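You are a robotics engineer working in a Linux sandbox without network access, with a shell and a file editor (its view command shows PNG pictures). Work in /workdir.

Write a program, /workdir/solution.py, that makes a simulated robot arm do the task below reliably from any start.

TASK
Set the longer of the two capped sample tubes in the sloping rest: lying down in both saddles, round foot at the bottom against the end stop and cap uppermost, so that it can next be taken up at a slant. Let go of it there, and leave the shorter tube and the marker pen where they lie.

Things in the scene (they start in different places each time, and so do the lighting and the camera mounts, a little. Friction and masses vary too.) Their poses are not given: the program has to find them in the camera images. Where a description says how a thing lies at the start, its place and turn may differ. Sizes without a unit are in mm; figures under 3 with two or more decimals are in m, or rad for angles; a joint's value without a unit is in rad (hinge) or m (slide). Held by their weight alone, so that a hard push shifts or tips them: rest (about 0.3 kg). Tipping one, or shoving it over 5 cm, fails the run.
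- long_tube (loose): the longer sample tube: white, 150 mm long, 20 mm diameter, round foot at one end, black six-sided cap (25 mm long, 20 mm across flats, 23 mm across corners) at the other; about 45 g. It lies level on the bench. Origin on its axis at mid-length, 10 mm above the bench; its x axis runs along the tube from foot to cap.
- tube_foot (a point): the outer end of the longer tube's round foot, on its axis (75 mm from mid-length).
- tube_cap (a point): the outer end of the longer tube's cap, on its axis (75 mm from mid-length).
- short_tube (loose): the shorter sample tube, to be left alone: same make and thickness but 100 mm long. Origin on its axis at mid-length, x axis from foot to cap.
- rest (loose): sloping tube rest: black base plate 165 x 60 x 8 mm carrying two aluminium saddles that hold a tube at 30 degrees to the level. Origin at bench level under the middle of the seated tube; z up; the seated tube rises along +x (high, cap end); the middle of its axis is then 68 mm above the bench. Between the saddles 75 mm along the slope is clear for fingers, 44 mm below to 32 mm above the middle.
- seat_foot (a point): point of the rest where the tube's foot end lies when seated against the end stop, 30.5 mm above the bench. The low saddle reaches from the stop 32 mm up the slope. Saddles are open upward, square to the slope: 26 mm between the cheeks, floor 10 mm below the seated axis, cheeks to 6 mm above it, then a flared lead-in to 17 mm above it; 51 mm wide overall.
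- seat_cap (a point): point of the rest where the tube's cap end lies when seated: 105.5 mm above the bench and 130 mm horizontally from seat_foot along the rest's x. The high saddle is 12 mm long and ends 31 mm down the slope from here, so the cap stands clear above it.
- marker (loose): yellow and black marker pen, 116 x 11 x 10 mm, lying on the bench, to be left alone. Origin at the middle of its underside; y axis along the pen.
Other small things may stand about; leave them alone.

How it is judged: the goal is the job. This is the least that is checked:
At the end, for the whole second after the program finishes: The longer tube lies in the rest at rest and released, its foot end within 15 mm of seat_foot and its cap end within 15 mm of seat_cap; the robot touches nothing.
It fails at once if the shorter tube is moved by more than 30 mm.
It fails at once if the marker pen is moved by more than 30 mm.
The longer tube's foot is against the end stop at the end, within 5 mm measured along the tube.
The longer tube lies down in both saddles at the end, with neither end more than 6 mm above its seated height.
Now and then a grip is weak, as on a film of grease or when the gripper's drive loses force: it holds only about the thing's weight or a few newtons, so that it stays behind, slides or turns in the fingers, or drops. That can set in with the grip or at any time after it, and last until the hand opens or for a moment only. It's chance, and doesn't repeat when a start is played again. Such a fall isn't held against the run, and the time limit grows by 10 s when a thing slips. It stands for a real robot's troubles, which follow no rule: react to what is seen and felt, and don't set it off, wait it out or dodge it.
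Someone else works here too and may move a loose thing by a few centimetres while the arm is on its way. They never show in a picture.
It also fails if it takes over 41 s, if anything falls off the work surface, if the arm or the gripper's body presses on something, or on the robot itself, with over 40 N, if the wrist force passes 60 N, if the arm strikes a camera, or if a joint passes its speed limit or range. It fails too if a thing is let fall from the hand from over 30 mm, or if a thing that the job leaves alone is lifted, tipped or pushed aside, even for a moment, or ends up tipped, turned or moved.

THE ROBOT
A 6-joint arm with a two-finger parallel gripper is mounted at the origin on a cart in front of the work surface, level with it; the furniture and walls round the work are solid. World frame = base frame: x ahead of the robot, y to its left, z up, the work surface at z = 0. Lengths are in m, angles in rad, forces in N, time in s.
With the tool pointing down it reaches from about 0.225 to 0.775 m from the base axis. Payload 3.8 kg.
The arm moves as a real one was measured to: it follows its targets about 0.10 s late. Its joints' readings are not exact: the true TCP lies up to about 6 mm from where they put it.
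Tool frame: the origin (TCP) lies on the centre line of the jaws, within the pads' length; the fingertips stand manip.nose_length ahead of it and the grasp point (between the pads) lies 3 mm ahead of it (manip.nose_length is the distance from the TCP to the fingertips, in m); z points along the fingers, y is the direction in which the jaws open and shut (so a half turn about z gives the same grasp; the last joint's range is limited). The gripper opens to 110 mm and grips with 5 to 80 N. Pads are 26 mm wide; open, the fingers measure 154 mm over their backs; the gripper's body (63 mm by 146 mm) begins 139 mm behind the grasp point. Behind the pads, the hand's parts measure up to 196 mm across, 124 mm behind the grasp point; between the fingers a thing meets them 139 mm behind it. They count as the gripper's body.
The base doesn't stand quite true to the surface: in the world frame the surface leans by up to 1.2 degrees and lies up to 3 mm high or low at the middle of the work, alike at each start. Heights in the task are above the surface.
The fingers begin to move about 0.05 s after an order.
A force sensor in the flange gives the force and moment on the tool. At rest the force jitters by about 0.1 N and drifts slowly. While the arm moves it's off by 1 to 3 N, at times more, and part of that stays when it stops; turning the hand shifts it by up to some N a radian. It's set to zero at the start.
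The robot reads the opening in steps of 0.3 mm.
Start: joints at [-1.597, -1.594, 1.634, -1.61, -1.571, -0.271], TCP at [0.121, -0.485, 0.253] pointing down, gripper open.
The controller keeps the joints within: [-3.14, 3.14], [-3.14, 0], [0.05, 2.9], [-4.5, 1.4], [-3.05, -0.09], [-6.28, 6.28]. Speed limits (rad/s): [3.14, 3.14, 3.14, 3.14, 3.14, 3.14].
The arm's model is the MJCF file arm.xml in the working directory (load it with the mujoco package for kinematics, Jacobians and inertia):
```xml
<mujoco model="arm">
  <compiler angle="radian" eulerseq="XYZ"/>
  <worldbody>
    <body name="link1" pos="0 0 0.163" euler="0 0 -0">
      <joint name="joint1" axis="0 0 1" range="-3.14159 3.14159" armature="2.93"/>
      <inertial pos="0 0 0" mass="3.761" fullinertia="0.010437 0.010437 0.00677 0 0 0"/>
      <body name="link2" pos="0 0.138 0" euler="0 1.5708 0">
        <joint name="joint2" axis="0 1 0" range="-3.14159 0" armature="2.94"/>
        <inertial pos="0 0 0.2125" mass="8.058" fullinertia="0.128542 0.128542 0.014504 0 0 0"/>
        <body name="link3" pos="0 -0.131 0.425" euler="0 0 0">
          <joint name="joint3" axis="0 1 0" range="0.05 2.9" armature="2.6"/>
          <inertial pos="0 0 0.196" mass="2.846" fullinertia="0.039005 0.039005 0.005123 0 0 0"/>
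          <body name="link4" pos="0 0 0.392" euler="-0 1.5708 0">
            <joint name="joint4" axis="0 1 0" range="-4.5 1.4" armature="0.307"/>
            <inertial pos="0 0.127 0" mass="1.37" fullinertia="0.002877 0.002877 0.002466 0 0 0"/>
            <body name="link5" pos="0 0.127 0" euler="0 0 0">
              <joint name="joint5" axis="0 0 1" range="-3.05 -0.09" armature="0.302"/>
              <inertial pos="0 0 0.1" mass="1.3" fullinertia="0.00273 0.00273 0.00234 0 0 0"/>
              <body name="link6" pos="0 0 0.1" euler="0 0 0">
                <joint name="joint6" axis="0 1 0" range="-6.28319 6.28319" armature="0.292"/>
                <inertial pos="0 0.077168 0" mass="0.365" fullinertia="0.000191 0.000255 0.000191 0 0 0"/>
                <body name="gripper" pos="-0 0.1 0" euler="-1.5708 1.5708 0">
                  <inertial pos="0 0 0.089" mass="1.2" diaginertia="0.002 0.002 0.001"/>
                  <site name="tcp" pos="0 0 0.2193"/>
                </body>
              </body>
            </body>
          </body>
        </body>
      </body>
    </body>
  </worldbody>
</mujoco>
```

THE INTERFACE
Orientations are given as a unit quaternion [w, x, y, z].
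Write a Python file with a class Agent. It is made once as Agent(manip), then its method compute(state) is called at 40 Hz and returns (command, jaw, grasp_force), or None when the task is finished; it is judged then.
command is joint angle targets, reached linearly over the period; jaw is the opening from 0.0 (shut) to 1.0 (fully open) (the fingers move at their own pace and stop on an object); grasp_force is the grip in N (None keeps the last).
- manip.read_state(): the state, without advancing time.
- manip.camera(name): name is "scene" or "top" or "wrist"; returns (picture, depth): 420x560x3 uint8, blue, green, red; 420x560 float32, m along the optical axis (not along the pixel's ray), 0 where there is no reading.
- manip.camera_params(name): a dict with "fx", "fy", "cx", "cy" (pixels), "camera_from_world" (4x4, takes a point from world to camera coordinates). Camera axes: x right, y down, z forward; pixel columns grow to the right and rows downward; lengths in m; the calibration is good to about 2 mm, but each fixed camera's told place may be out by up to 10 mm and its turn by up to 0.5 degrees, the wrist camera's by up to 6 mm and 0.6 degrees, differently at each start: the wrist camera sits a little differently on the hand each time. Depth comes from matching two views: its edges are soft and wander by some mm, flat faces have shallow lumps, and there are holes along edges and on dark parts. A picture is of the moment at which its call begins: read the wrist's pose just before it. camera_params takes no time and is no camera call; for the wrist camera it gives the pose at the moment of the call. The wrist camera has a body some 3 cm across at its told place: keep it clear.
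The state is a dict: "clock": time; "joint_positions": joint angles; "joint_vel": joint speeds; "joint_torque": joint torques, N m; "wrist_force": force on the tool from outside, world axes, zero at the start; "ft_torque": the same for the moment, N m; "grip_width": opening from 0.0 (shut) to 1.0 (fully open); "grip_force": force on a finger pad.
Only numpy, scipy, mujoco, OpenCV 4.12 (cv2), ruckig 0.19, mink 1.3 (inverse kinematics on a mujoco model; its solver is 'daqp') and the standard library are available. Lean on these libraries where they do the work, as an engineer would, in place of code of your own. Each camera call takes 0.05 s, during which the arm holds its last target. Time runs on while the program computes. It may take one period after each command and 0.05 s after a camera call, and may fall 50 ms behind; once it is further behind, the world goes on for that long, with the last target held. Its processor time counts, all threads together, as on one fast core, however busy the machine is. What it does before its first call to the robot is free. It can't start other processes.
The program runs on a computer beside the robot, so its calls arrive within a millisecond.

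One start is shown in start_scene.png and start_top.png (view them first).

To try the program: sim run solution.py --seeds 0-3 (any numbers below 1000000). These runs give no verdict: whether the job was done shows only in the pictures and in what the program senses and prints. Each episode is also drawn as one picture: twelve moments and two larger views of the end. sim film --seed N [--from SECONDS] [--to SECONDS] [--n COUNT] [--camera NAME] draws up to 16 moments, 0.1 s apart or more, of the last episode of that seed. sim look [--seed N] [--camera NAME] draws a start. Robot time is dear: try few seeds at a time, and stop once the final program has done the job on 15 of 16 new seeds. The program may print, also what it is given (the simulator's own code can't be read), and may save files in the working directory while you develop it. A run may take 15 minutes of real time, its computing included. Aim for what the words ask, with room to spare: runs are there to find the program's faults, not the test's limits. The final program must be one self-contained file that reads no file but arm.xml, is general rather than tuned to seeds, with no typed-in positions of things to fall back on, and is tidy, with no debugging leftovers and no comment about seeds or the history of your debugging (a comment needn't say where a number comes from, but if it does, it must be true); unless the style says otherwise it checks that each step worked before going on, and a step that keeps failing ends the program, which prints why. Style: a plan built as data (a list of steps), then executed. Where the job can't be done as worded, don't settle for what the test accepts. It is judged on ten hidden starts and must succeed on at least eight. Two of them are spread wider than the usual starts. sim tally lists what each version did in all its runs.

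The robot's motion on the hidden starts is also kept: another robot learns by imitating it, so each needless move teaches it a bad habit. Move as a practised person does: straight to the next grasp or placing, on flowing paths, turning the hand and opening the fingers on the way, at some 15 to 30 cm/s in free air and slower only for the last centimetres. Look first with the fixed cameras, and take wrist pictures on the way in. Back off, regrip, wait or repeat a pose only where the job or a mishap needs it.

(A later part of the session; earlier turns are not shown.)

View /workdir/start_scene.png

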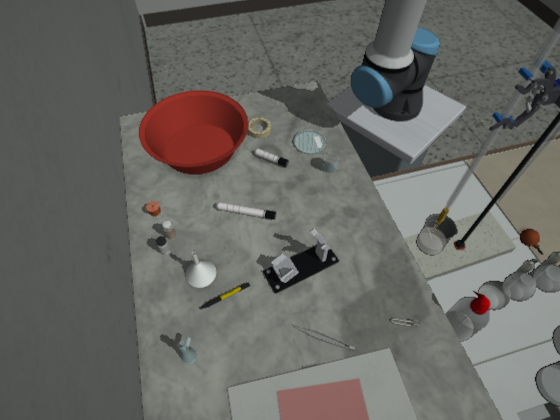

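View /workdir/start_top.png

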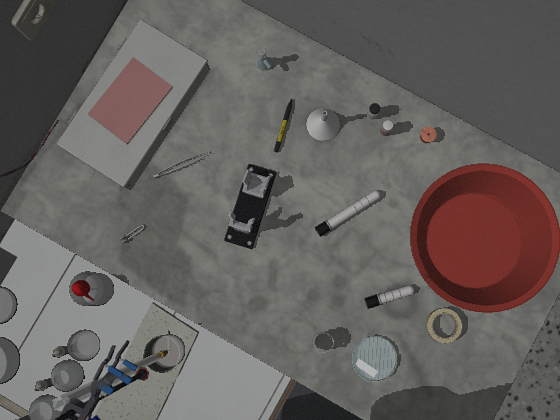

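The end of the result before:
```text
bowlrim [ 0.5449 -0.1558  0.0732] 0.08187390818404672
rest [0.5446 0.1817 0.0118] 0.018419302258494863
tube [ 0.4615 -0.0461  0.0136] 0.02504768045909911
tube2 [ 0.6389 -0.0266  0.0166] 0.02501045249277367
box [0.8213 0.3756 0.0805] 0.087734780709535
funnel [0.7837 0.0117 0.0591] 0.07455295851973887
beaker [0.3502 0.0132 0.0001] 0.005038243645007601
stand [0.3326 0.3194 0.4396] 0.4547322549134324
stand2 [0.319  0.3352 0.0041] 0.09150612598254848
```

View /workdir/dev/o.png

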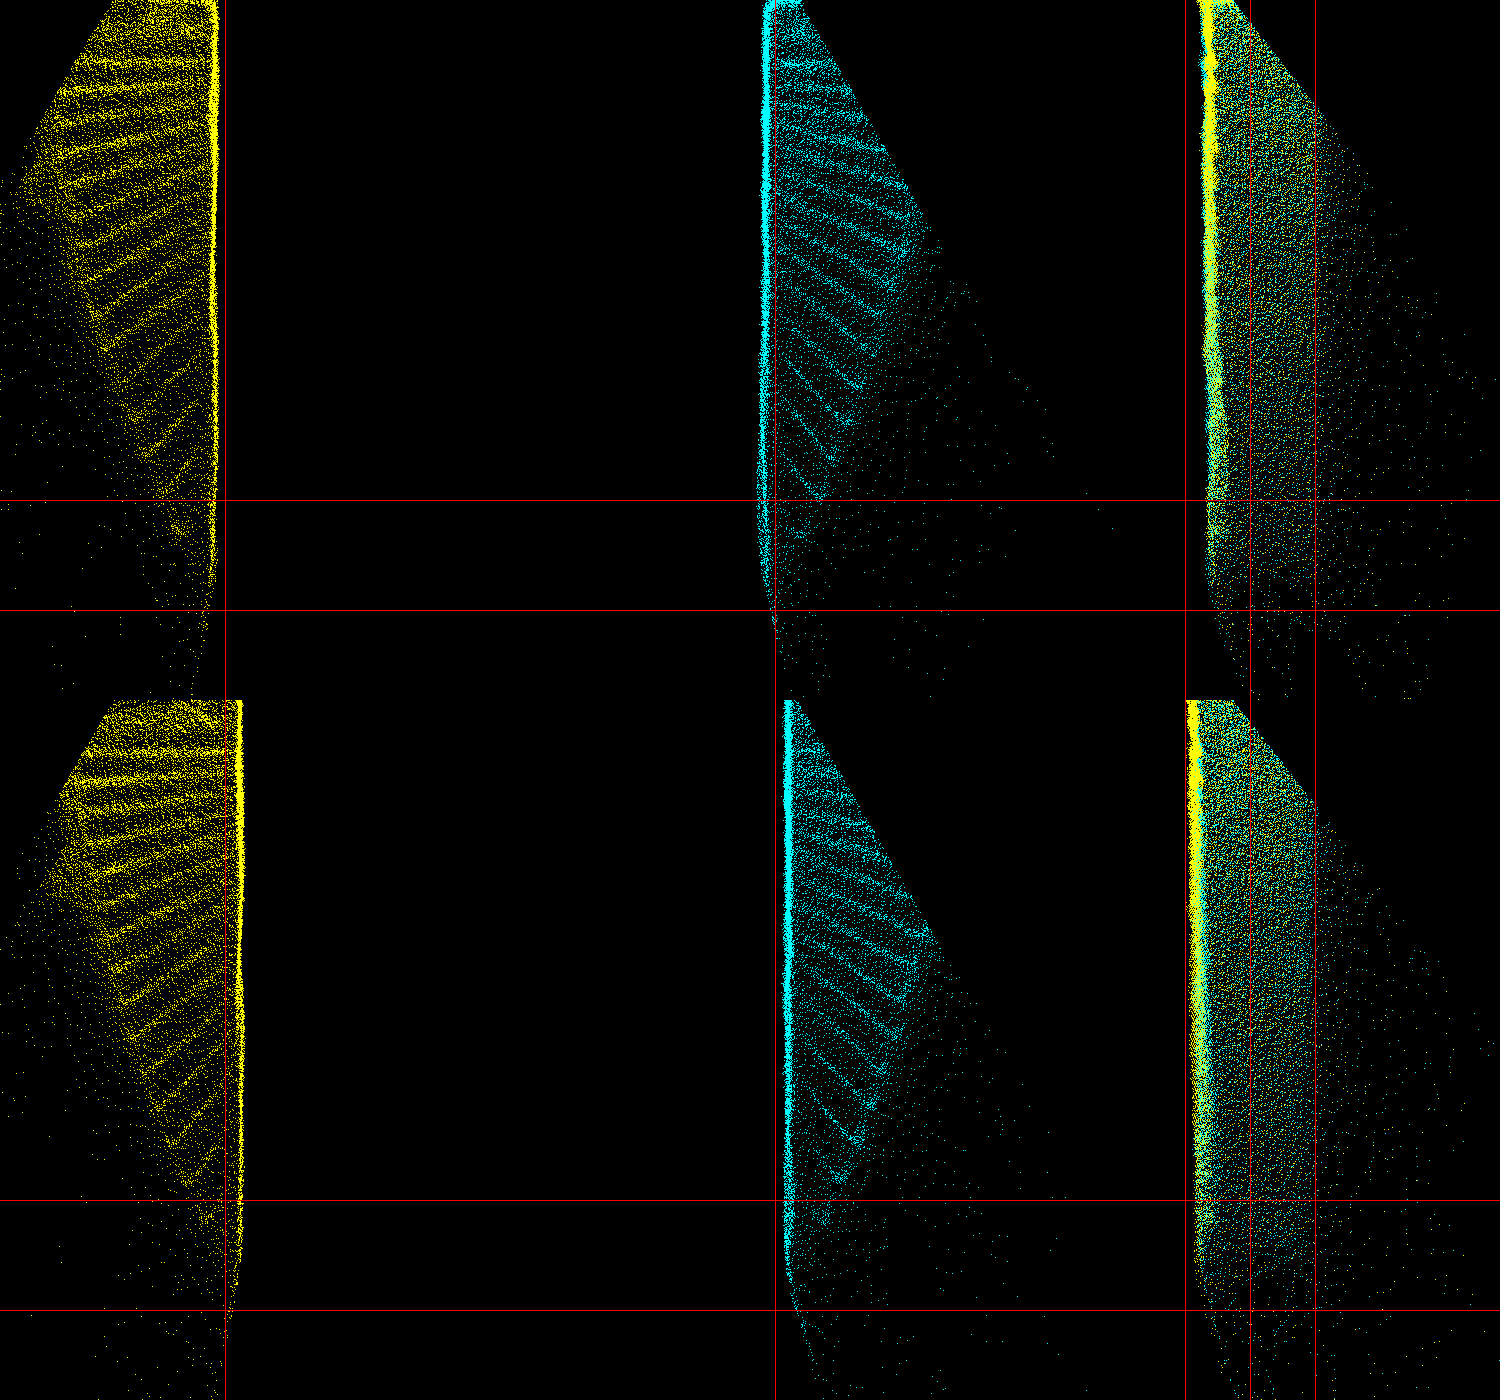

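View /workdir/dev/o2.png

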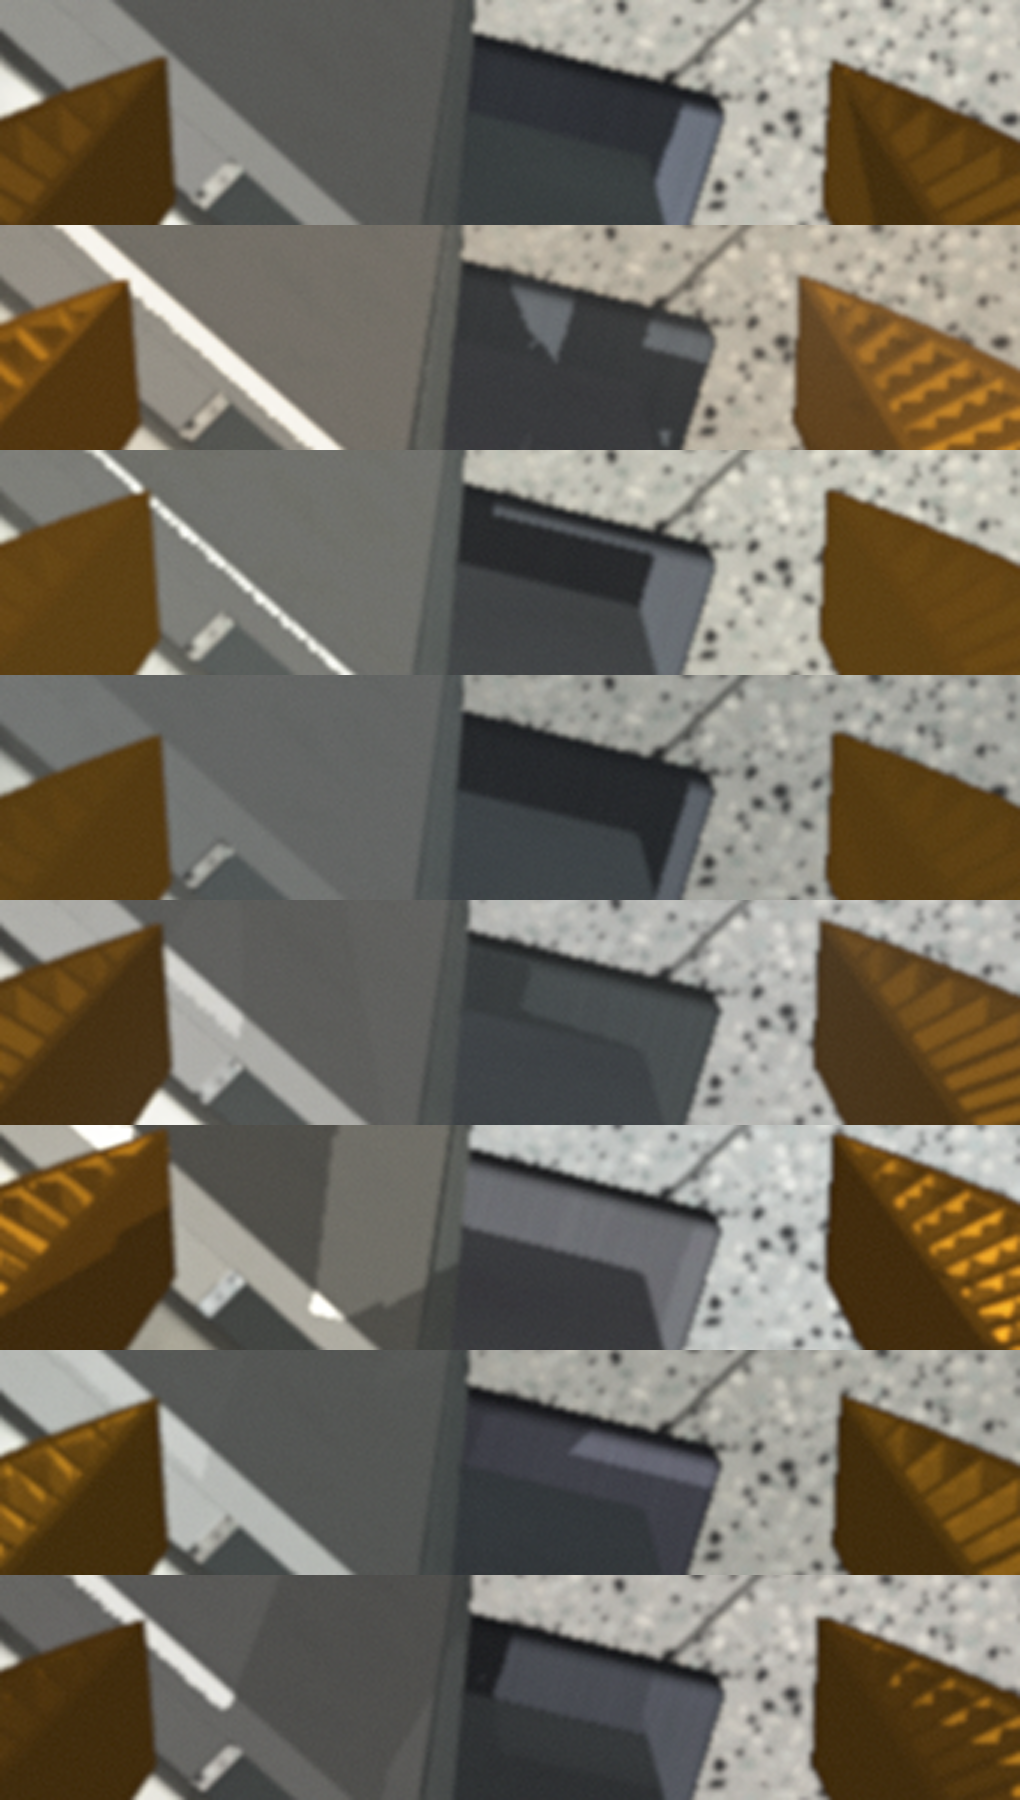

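```bash
cd /workdir; cat > dev/survey.py <<'E'
import numpy as np, pickle, mujoco, mink
from scipy.spatial.transform import Rotation as Ro
def rot(y,p): return Ro.from_euler('ZYX',[y,-p,np.pi]).as_matrix()
class Agent:
    def __init__(s, manip):
        s.m=manip; s.model=mujoco.MjModel.from_xml_path('arm.xml'); s.c=mink.Configuration(s.model)
        s.t=mink.FrameTask('tcp','site',1,1); s.g=s.run(); s.log=[]; s.pics=[]; s.jaw=1.
    def ik(s,p):
        s.t.set_target(mink.SE3.from_rotation_and_translation(mink.SO3.from_matrix(rot(*p[3:])),p[:3]))
        for i in range(2): s.c.integrate_inplace(mink.solve_ik(s.c,[s.t],1.,'daqp',1e-6),1.)
        return s.c.q.copy()
    def pic(s):
        st=s.m.read_state(); p=s.m.camera_params('wrist'); im,de=s.m.camera('wrist'); s.pics.append((im,de,p,st))
    def go(s,b,T,every=0):
        a=s.p.copy(); b=np.array(b); t0=s.st['clock']; k=0
        while True:
            u=min(1,(s.st['clock']+.025-t0)/T); s.p=a+(b-a)*(10*u**3-15*u**4+6*u**5)
            yield s.ik(s.p)
            k+=1
            if every and k%every==0: s.pic(); s.st=s.m.read_state()
            if u>=1: break
        for i in range(14): yield s.c.q.copy()
        s.pic(); s.st=s.m.read_state()
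    def run(s):
        s.c.update(s.st['joint_positions']); s.p=np.array([.1212,-.4851,.2531,np.arctan2(.9702,-.2424),0])
        s.pic()
        yield from s.go([.46,-.045,.2,1.23,0],2.8,every=20)
        s.jaw=.45
        yield from s.go([.46,-.045,.07,1.23,0],1.2,every=12)
        yield from s.go([.54,.18,.2,2.68,0],1.8)
        yield from s.go([.54,.18,.135,2.68,0],1)
        yield from s.go([.57,.165,.15,2.68,.52],1.2)
        yield from s.go([.54,.18,.16,1.1,0],1.6)
        pickle.dump((s.pics,s.log),open('/workdir/dev/survey.pkl','wb'))
    def compute(s, st):
        s.st=st; q=next(s.g,None)
        if q is None: return None
        s.log.append((st,q)); return q,s.jaw,20
E
sim run dev/survey.py --seeds 2; ls pics; python -c "
import pickle,cv2,numpy as np
P,L=pickle.load(open('dev/survey.pkl','rb'));print(len(P))
ims=[p[0] for p in P][2:]; ims+=[ims[0]*0]*(-len(ims)%4)
cv2.imwrite('dev/o.png',np.vstack([np.hstack(ims[i:i+4]) for i in range(0,len(ims),4)]))
for st,q in L[30:75]: print(round(st['clock'],3),q[0].round(4),st['joint_positions'][0].round(4),st['joint_vel'][0].round(3),st['wrist_force'].round(2))
for st,q in L[75::6]: print(round(st['clock'],3),(q-st['joint_positions']).round(4),st['wrist_force'].round(2),round(st['grip_width'],3))
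"
```

View /workdir/dev/o.png

```text
seed 2: ran (13.37 s)
  peaks (forces smoothed over 0.04 s; joint_speed as a share of its limit): {'wrist_N': 7.2, 'joint_speed': 0.69}; upsets: ['long_tube was moved 19 mm at 2.1 s']
seed 2 drawn, picture: /workdir/pics/film_9_2.png
1 run
film_9_2.png
15
0.85 -1.4548 -1.4988 0.358 [-0.43 -0.82  0.17]
0.875 -1.4433 -1.4896 0.378 [ 0.9  -1.4   0.54]
0.9 -1.4311 -1.4799 0.399 [-0.26 -1.72  0.42]
0.925 -1.4183 -1.4697 0.42 [-0.8  -1.18  0.65]
0.95 -1.405 -1.4589 0.442 [-0.65 -0.67  0.57]
0.975 -1.391 -1.4475 0.465 [-0.62 -0.49  1.86]
1.0 -1.3764 -1.4356 0.488 [-0.69 -0.24  0.94]
1.025 -1.3612 -1.4231 0.513 [-0.3  -0.91  0.93]
1.05 -1.3453 -1.41 0.536 [-0.25 -1.43  0.26]
1.075 -1.3288 -1.3962 0.561 [-0.65 -1.89  0.62]
1.1 -1.2757 -1.3819 0.586 [-0.31 -1.3   0.38]
1.175 -1.2568 -1.3433 0.359 [-0.13  1.28  0.06]
1.2 -1.2373 -1.3307 0.668 [ -9.12 -10.5    0.2 ]
1.225 -1.2173 -1.3117 0.835 [-2.44 -3.93  1.04]
1.25 -1.1967 -1.2904 0.86 [ 0.07 -0.92 -0.92]
1.275 -1.1756 -1.2691 0.849 [-0.54 -1.49  0.89]
1.3 -1.1541 -1.2479 0.84 [ 0.16 -1.68 -0.51]
1.325 -1.1321 -1.227 0.838 [-0.56 -1.39 -1.04]
1.35 -1.1098 -1.2059 0.844 [-1.47 -0.9  -1.28]
1.375 -1.0871 -1.1847 0.853 [-0.23 -1.95 -1.17]
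1.4 -1.0641 -1.1632 0.866 [ 0.52 -2.01 -1.58]
1.425 -1.0409 -1.1414 0.881 [-0.2  -2.12 -1.44]
1.45 -1.0175 -1.1192 0.893 [-0.37 -0.65 -1.35]
1.475 -0.994 -1.0967 0.906 [ 0.02 -0.81 -1.93]
1.5 -0.9704 -1.0739 0.917 [ 0.34 -1.72 -1.05]
1.525 -0.9468 -1.0509 0.926 [ 0.36 -0.64 -1.7 ]
1.55 -0.9232 -1.0277 0.933 [-0.08 -0.35 -0.88]
1.575 -0.8998 -1.0043 0.937 [-0.88  0.17  0.35]
1.6 -0.8765 -0.9808 0.939 [-0.2   0.26 -0.4 ]
1.625 -0.8535 -0.9574 0.94 [-0.19 -1.6  -1.11]
1.65 -0.7862 -0.9339 0.937 [-0.72 -0.62 -0.09]
1.725 -0.7646 -0.8751 0.532 [-0.08  0.41 -1.22]
1.75 -0.7434 -0.8575 0.9 [ -7.19 -10.91   0.35]
1.775 -0.7228 -0.8327 1.056 [-1.34 -2.97  0.24]
1.8 -0.7027 -0.8064 1.038 [-0.04 -0.22 -0.34]
1.825 -0.6831 -0.7812 0.979 [ 1.3   0.3  -0.98]
1.85 -0.6642 -0.7575 0.919 [ 0.28  0.14 -0.76]
1.875 -0.6459 -0.7351 0.87 [-0.2  -1.07  0.88]
1.9 -0.6282 -0.7139 0.829 [-0.82 -0.81  1.59]
1.925 -0.6112 -0.6936 0.795 [-1.88 -1.    0.1 ]
1.95 -0.5949 -0.6741 0.763 [-1.88 -0.49 -0.3 ]
1.975 -0.5792 -0.6554 0.734 [-1.27 -0.17 -1.32]
2.0 -0.5643 -0.6374 0.706 [-1.7   0.29 -0.52]
2.025 -0.55 -0.6201 0.679 [-1.04  0.04 -0.26]
2.05 -0.5364 -0.6034 0.652 [-0.2  -1.5   0.09]
2.075 [ 0.0639  0.028  -0.0156 -0.0123 -0.0001  0.092 ] [-0.08 -0.75 -1.01] 1.0
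2.275 [ 0.0444  0.0239 -0.0153 -0.0087 -0.0004  0.0657] [ 0.02 -0.18 -0.43] 1.0
2.425 [ 0.0247  0.0145 -0.0098 -0.0048 -0.0001  0.0368] [-1.    0.32  0.07] 1.0
2.575 [ 0.011   0.0068 -0.0048 -0.0021 -0.0001  0.0167] [-0.66 -0.73  0.7 ] 1.0
2.725 [ 0.0026  0.0017 -0.0012 -0.0005 -0.0001  0.0042] [-0.1  -0.87  0.03] 1.0
2.925 [ 0.      0.     -0.     -0.      0.      0.0001] [-1.1  -1.03 -0.14] 1.0
3.075 [-0. -0. -0. -0. -0.  0.] [-0.92 -1.41 -0.09] 1.0
3.275 [-0.      0.0001  0.0006 -0.0008  0.      0.    ] [-1.11 -1.34 -0.28] 1.0
3.425 [-0.      0.0023  0.0111 -0.013   0.     -0.    ] [-0.74 -1.63  0.66] 0.59
3.625 [-0.      0.0101  0.0381 -0.0478  0.     -0.    ] [-0.98 -2.01  4.88] 0.452
3.775 [-0.      0.016   0.0427 -0.0583  0.     -0.    ] [-1.58 -0.37  0.89] 0.449
3.975 [-0.      0.0248  0.044  -0.0692  0.      0.    ] [-0.68 -0.41  6.41] 0.449
4.125 [ 0.      0.0181  0.0252 -0.0439  0.      0.    ] [-1.81 -1.55 -0.51] 0.449
4.325 [ 0.      0.0066  0.008  -0.0154  0.      0.    ] [-0.03 -1.32  0.82] 0.449
4.475 [ 0.      0.0004  0.0005 -0.0014 -0.     -0.    ] [-0.85 -0.62  0.16] 0.449
4.625 [-0.     -0.      0.     -0.0001 -0.     -0.    ] [-0.61 -0.73  0.39] 0.449
4.775 [ 0. -0. -0.  0.  0. -0.] [-0.22 -0.83  0.53] 0.449
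4.975 [ 0.0037 -0.0003 -0.0024  0.0026  0.     -0.0063] [-1.04 -1.26  0.05] 0.449
5.125 [ 0.0154 -0.0008 -0.0102  0.0107  0.0001 -0.0258] [-0.95 -2.46 -0.68] 0.449
5.275 [ 0.0305 -0.0001 -0.0215  0.0213  0.0001 -0.0519] [-0.62 -1.57 -0.16] 0.449
5.425 [ 0.0444  0.0032 -0.0347  0.0312  0.0001 -0.0779] [-1.08 -0.64 -0.6 ] 0.449
5.575 [ 0.0535  0.0092 -0.0475  0.0381  0.0001 -0.0986] [-1.46  0.07 -0.03] 0.449
5.725 [ 0.0559  0.016  -0.0574  0.0413  0.     -0.1102] [ 0.85 -1.03  0.73] 0.449
5.875 [ 0.0517  0.0212 -0.0615  0.0404 -0.     -0.1105] [ 0.75 -1.32  0.26] 0.449
6.025 [ 0.0424  0.0225 -0.0579  0.0356 -0.     -0.0984] [0.36 1.37 1.03] 0.449
6.175 [ 0.0303  0.0192 -0.0464  0.0274 -0.0001 -0.0755] [0.57 2.36 0.57] 0.449
6.325 [ 0.0176  0.0126 -0.0293  0.017  -0.0001 -0.0464] [0.14 2.24 0.05] 0.449
6.475 [ 0.0068  0.0053 -0.0118  0.0069 -0.0001 -0.0188] [0.45 2.26 0.2 ] 0.449
6.625 [ 0.0007  0.0007 -0.0015  0.001  -0.     -0.0026] [-0.04  1.57  0.16] 0.449
6.775 [-0.      0.     -0.0001  0.0001 -0.     -0.0001] [ 0.13  1.68 -0.38] 0.449
6.925 [ 0. -0.  0.  0.  0. -0.] [ 0.5   1.85 -0.07] 0.449
7.125 [ 0.      0.0002  0.0012 -0.0014  0.     -0.    ] [ 0.37  1.6  -0.16] 0.449
7.275 [-0.      0.0021  0.0106 -0.0123  0.     -0.    ] [0.01 1.04 1.44] 0.449
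7.425 [-0.      0.0051  0.0217 -0.0263  0.     -0.    ] [-0.23  0.83  0.38] 0.449
7.575 [-0.      0.0075  0.026  -0.0332  0.      0.    ] [1.02 1.52 0.85] 0.449
7.725 [-0.      0.0075  0.0214 -0.029   0.      0.    ] [-0.11  1.18 -0.92] 0.449
7.875 [-0.      0.0044  0.0111 -0.0159  0.     -0.    ] [-0.27  1.11 -0.32] 0.449
8.025 [ 0.      0.0007  0.002  -0.0032  0.     -0.    ] [0.24 1.61 0.05] 0.449
8.175 [-0.     -0.      0.0001 -0.0002  0.     -0.    ] [0.02 1.66 0.37] 0.449
8.325 [ 0. -0.  0. -0.  0. -0.] [0.08 2.04 0.44] 0.449
8.525 [-0.0009  0.0014 -0.0025  0.0033  0.0013 -0.0009] [0.25 1.95 0.17] 0.449
8.675 [-0.0089  0.014  -0.0245  0.0317  0.0125 -0.0089] [-0.19  2.37  0.29] 0.449
8.825 [-0.0193  0.0349 -0.0581  0.0738  0.0271 -0.0208] [-0.49  1.75 -0.07] 0.449
8.975 [-0.0247  0.0552 -0.0869  0.1069  0.0345 -0.03  ] [0.02 1.65 0.03] 0.449
9.125 [-0.023   0.0654 -0.0987  0.1169  0.032  -0.0322] [ 0.6   0.44 -0.86] 0.449
9.275 [-0.0165  0.0588 -0.0868  0.0993  0.023  -0.0267] [ 0.99  1.19 -1.16] 0.449
9.425 [-0.0086  0.0362 -0.0535  0.0598  0.0122 -0.0157] [ 0.87  1.61 -0.38] 0.449
9.575 [-0.0021  0.0102 -0.0157  0.0177  0.0034 -0.0046] [ 0.59  0.99 -1.19] 0.449
9.725 [ 0.      0.0003 -0.001   0.0013  0.0003 -0.0003] [ 0.45  1.5  -1.08] 0.449
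9.875 [ 0.     -0.     -0.      0.0001  0.     -0.    ] [ 0.13  1.58 -1.15] 0.449
10.075 [-0.0001 -0.0002  0.0004 -0.0004  0.0001  0.0004] [ 0.07  1.59 -1.23] 0.449
10.225 [-0.003  -0.0115  0.017  -0.0155  0.0058  0.0177] [ 0.5   1.55 -1.19] 0.449
10.375 [-0.0086 -0.0375  0.0552 -0.0516  0.0171  0.0614] [ 0.17  1.37 -0.89] 0.449
10.525 [-0.0103 -0.064   0.0926 -0.0929  0.0217  0.1208] [ 1.12  1.38 -1.34] 0.449
10.675 [-0.0017 -0.0766  0.1078 -0.1203  0.008   0.1838] [ 1.67  1.12 -1.4 ] 0.449
10.825 [ 0.0167 -0.0663  0.0898 -0.1148 -0.0233  0.2308] [ 0.12 -0.94 -0.45] 0.449
10.975 [ 0.0337 -0.0379  0.0482 -0.0731 -0.0523  0.2408] [-0.03 -0.28  0.36] 0.449
11.125 [ 0.0362 -0.0092  0.0083 -0.0213 -0.0573  0.209 ] [-1.03 -0.48  0.32] 0.449
11.275 [ 0.0256  0.0055 -0.0112  0.009  -0.0408  0.1479] [-1.07  0.06  0.89] 0.449
11.425 [ 0.0124  0.0064 -0.011   0.0125 -0.0199  0.0775] [-0.73 -0.56  0.12] 0.449
11.575 [ 0.003   0.002  -0.0034  0.0042 -0.0051  0.021 ] [-0.69 -1.09 -0.4 ] 0.449
11.725 [ 0.0001  0.0001 -0.0002  0.0003 -0.0004  0.0015] [-0.64 -1.63  0.25] 0.449
11.875 [-0.     -0.     -0.      0.     -0.      0.0001] [-0.36 -1.42  0.25] 0.449
```

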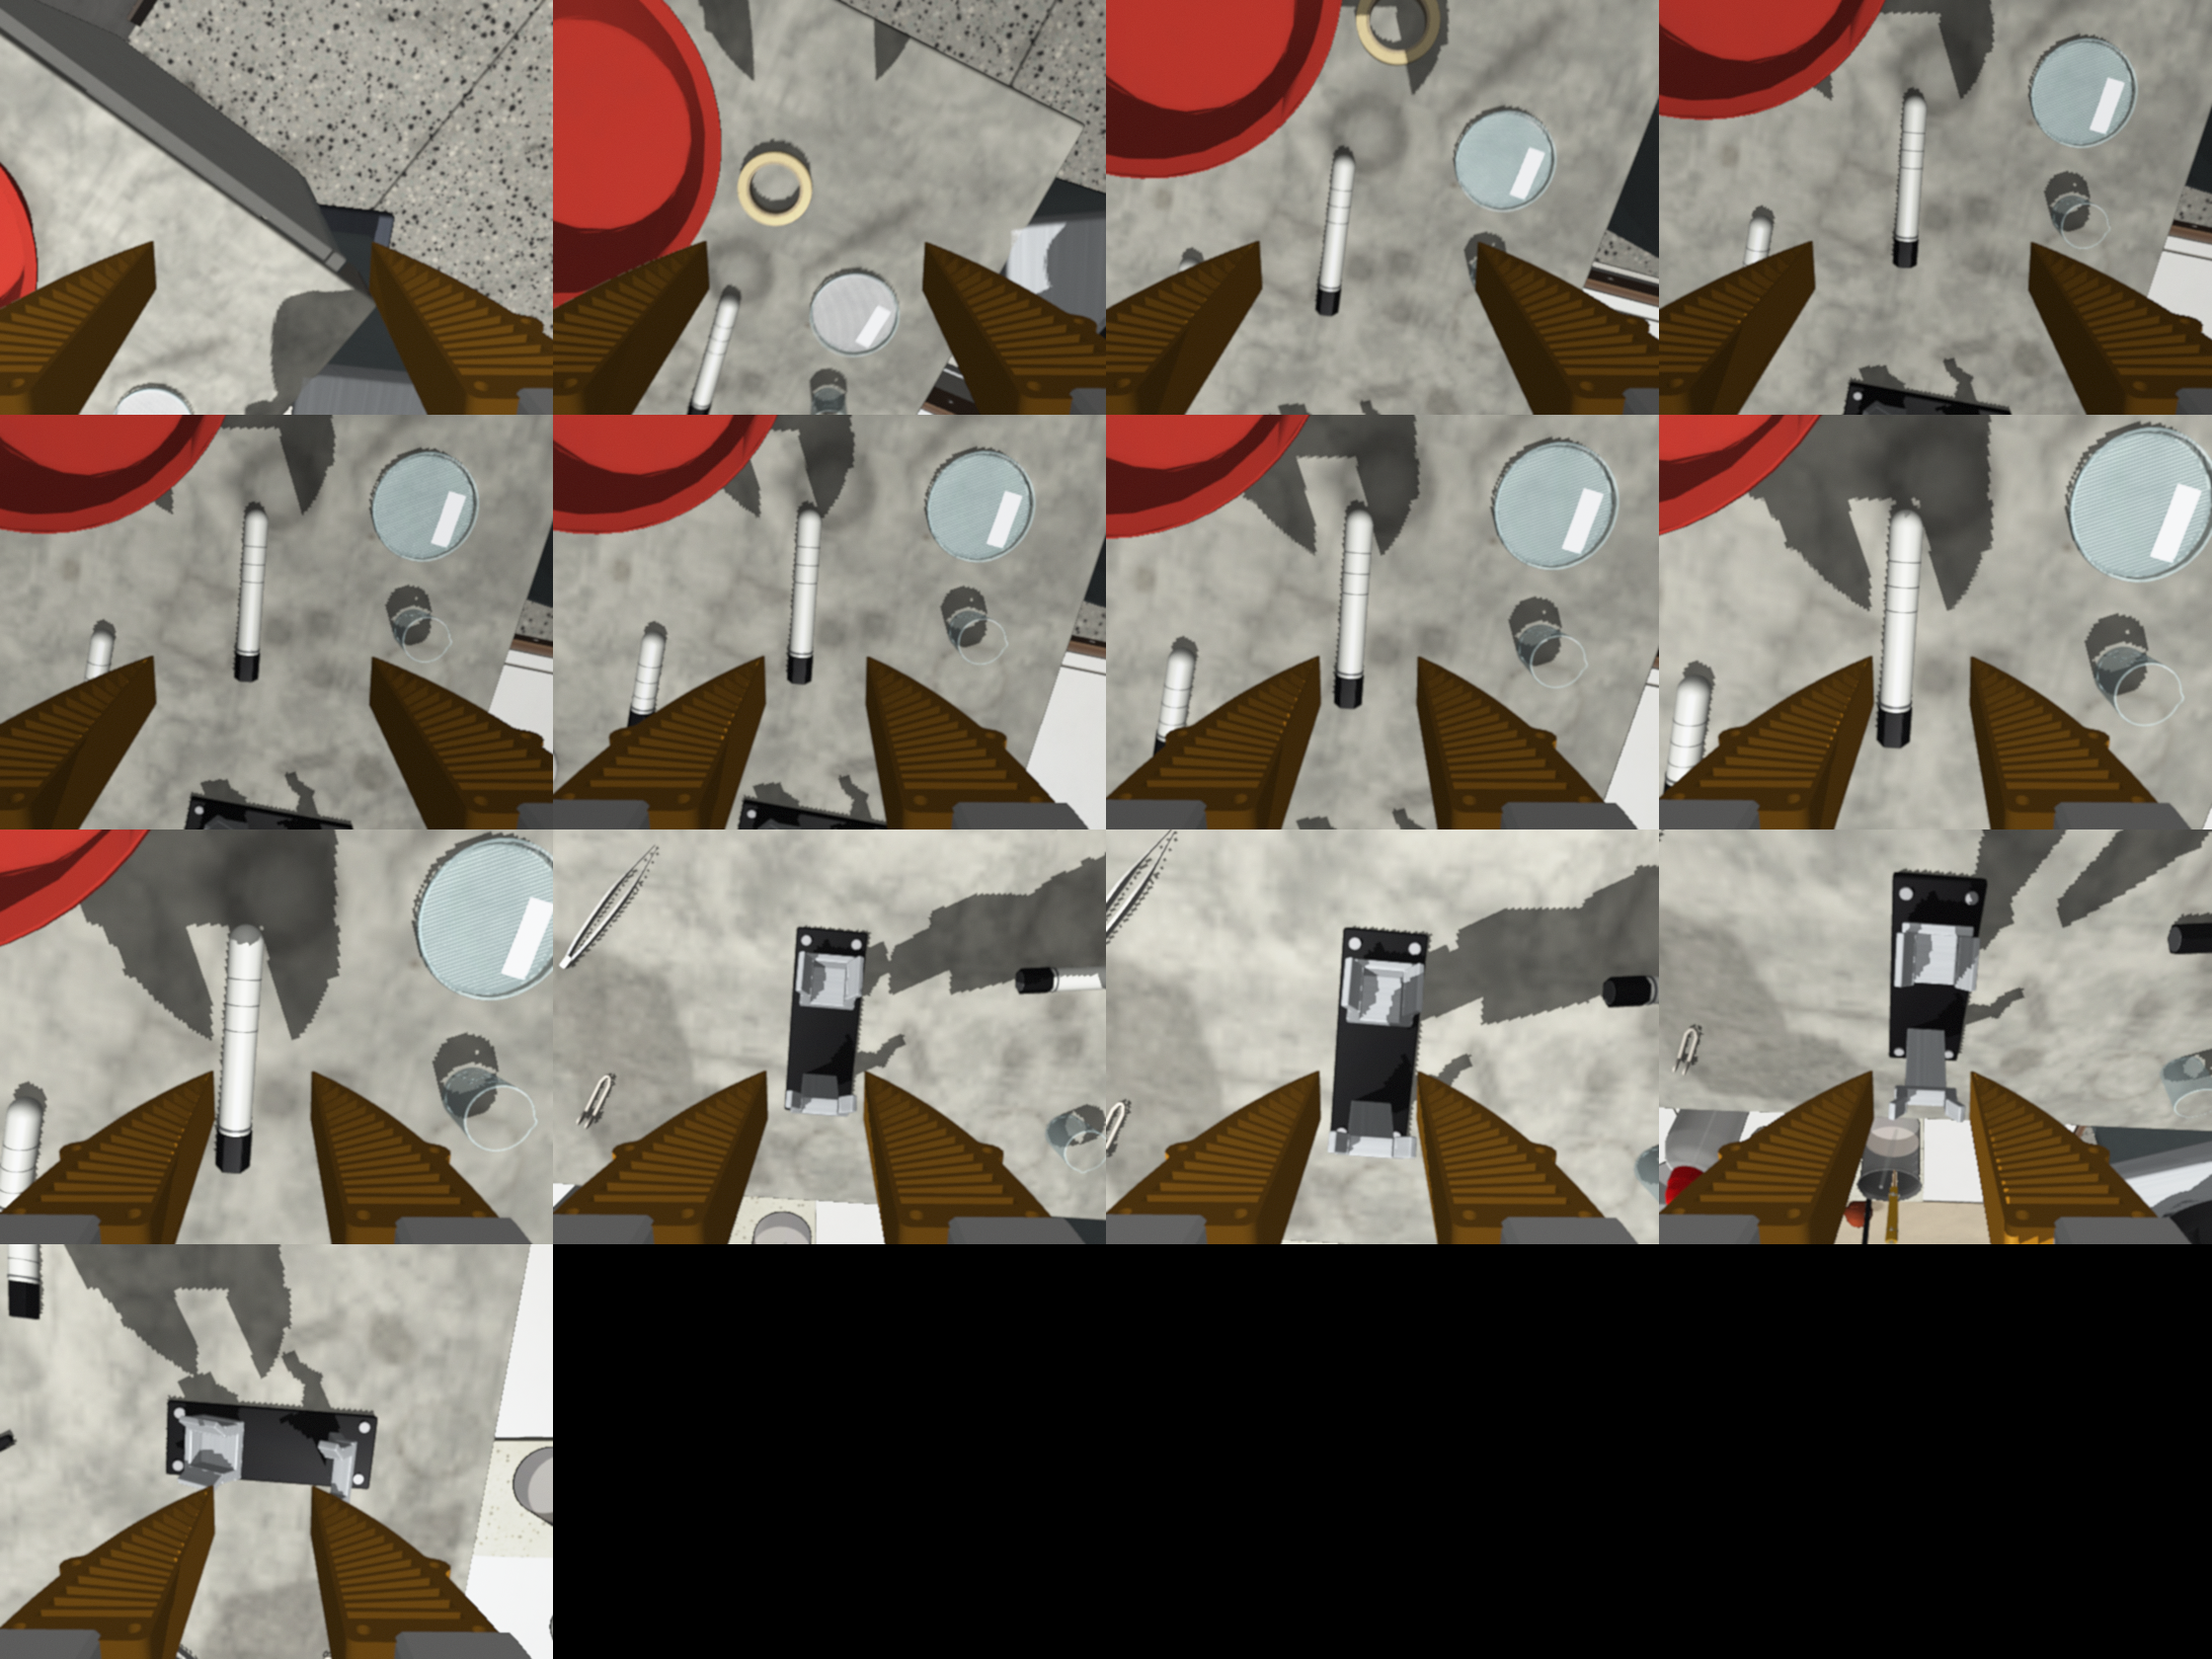

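```bash
cd /workdir; cat > dev/v4.py <<'E'
import pickle,cv2,numpy as np
np.set_printoptions(precision=4,suppress=True)
P,L=pickle.load(open('dev/survey.pkl','rb'))
def cloud(de,p):
    v,u=np.mgrid[:420,:560]
    P=np.dstack([(u-p['cx'])/p['fx']*de,(v-p['cy'])/p['fy']*de,de])
    T=np.linalg.inv(p['camera_from_world']); return P@T[:3,:3].T+T[:3,3]
rows=[]
for k in range(4,15):
    im,de,p,st=P[k]; W=cloud(de,p)
    m=(de>0)&(abs(W[...,2])<.012)
    A=np.c_[W[m][:,:2]-[.5,.05],np.ones(m.sum())]; z=W[m][:,2]; s=np.ones(len(z),bool)
    for i in range(8):
        c=np.linalg.lstsq(A[s],z[s],rcond=None)[0]; e=z-A@c; s=abs(e)<2.5*e[s].std()
    print(k,c,e[s].std())
    if k<11: continue
    n=np.r_[-c[:2],1]; n/=np.linalg.norm(n)
    yaw=2.655; o=np.array([.548,.178,0]); o[2]=c@[o[0]-.5,o[1]-.05,1]
    x=np.array([np.cos(yaw),np.sin(yaw),0]); x-=n*(x@n); x/=np.linalg.norm(x); R=np.c_[x,np.cross(n,x),n]
    gy,gx=np.mgrid[-.05:.05:.00025,-.11:.11:.00025]
    G=np.dstack([gx,gy,gx*0+.008])@R.T+o; C=G@p['camera_from_world'][:3,:3].T+p['camera_from_world'][:3,3]
    ort=cv2.remap(im,(C[...,0]/C[...,2]*p['fx']+p['cx']).astype('f'),(C[...,1]/C[...,2]*p['fy']+p['cy']).astype('f'),cv2.INTER_CUBIC)
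    Q=(W[de>0]-o)@R; side=np.zeros_like(ort)
    for sel,col in ((abs(Q[:,1])<.03,(90,90,0)),(abs(Q[:,1])<.006,(0,255,255))):
        q=Q[sel]; a=((q[:,0]+.11)*4000).astype(int); b=(390-q[:,2]*4000).astype(int); ok=(a>=0)&(a<880)&(b>=0)&(b<400); side[b[ok],a[ok]]=col
    for i in range(0,880,40): ort[:10,i]=side[-10:,i]=(0,0,255)
    rows.append(np.hstack([ort,side]))
cv2.imwrite('dev/o.png',np.vstack(rows))
cv2.imwrite('dev/o2.png',np.hstack([cv2.resize(P[k][0][30:340,c-80:c+80],None,fx=3,fy=3,interpolation=cv2.INTER_CUBIC) for k,c in ((10,245),(12,275),(13,275))]))
E
python dev/v4.py
```

View /workdir/dev/o.png

View /workdir/dev/o2.png

```text
4 [ 0.0117  0.0134 -0.0053] 0.0011167867177415281
5 [ 0.0098  0.0185 -0.0052] 0.0008597547208434547
6 [ 0.0098  0.0186 -0.0053] 0.0008587697898291221
7 [ 0.0097  0.0182 -0.0054] 0.000881329407020718
8 [ 0.0093  0.0187 -0.0054] 0.0008042681603625897
9 [ 0.0083  0.0184 -0.0054] 0.0007837787820250302
10 [ 0.0081  0.0184 -0.0053] 0.0007784331031984791
11 [ 0.0111  0.0144 -0.0054] 0.0008104232569632408
12 [ 0.0111  0.0145 -0.0054] 0.0007286618714356489
13 [ 0.0081  0.0086 -0.0022] 0.0007665553407871116
14 [ 0.0095  0.02   -0.0062] 0.0007546007639644854
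```

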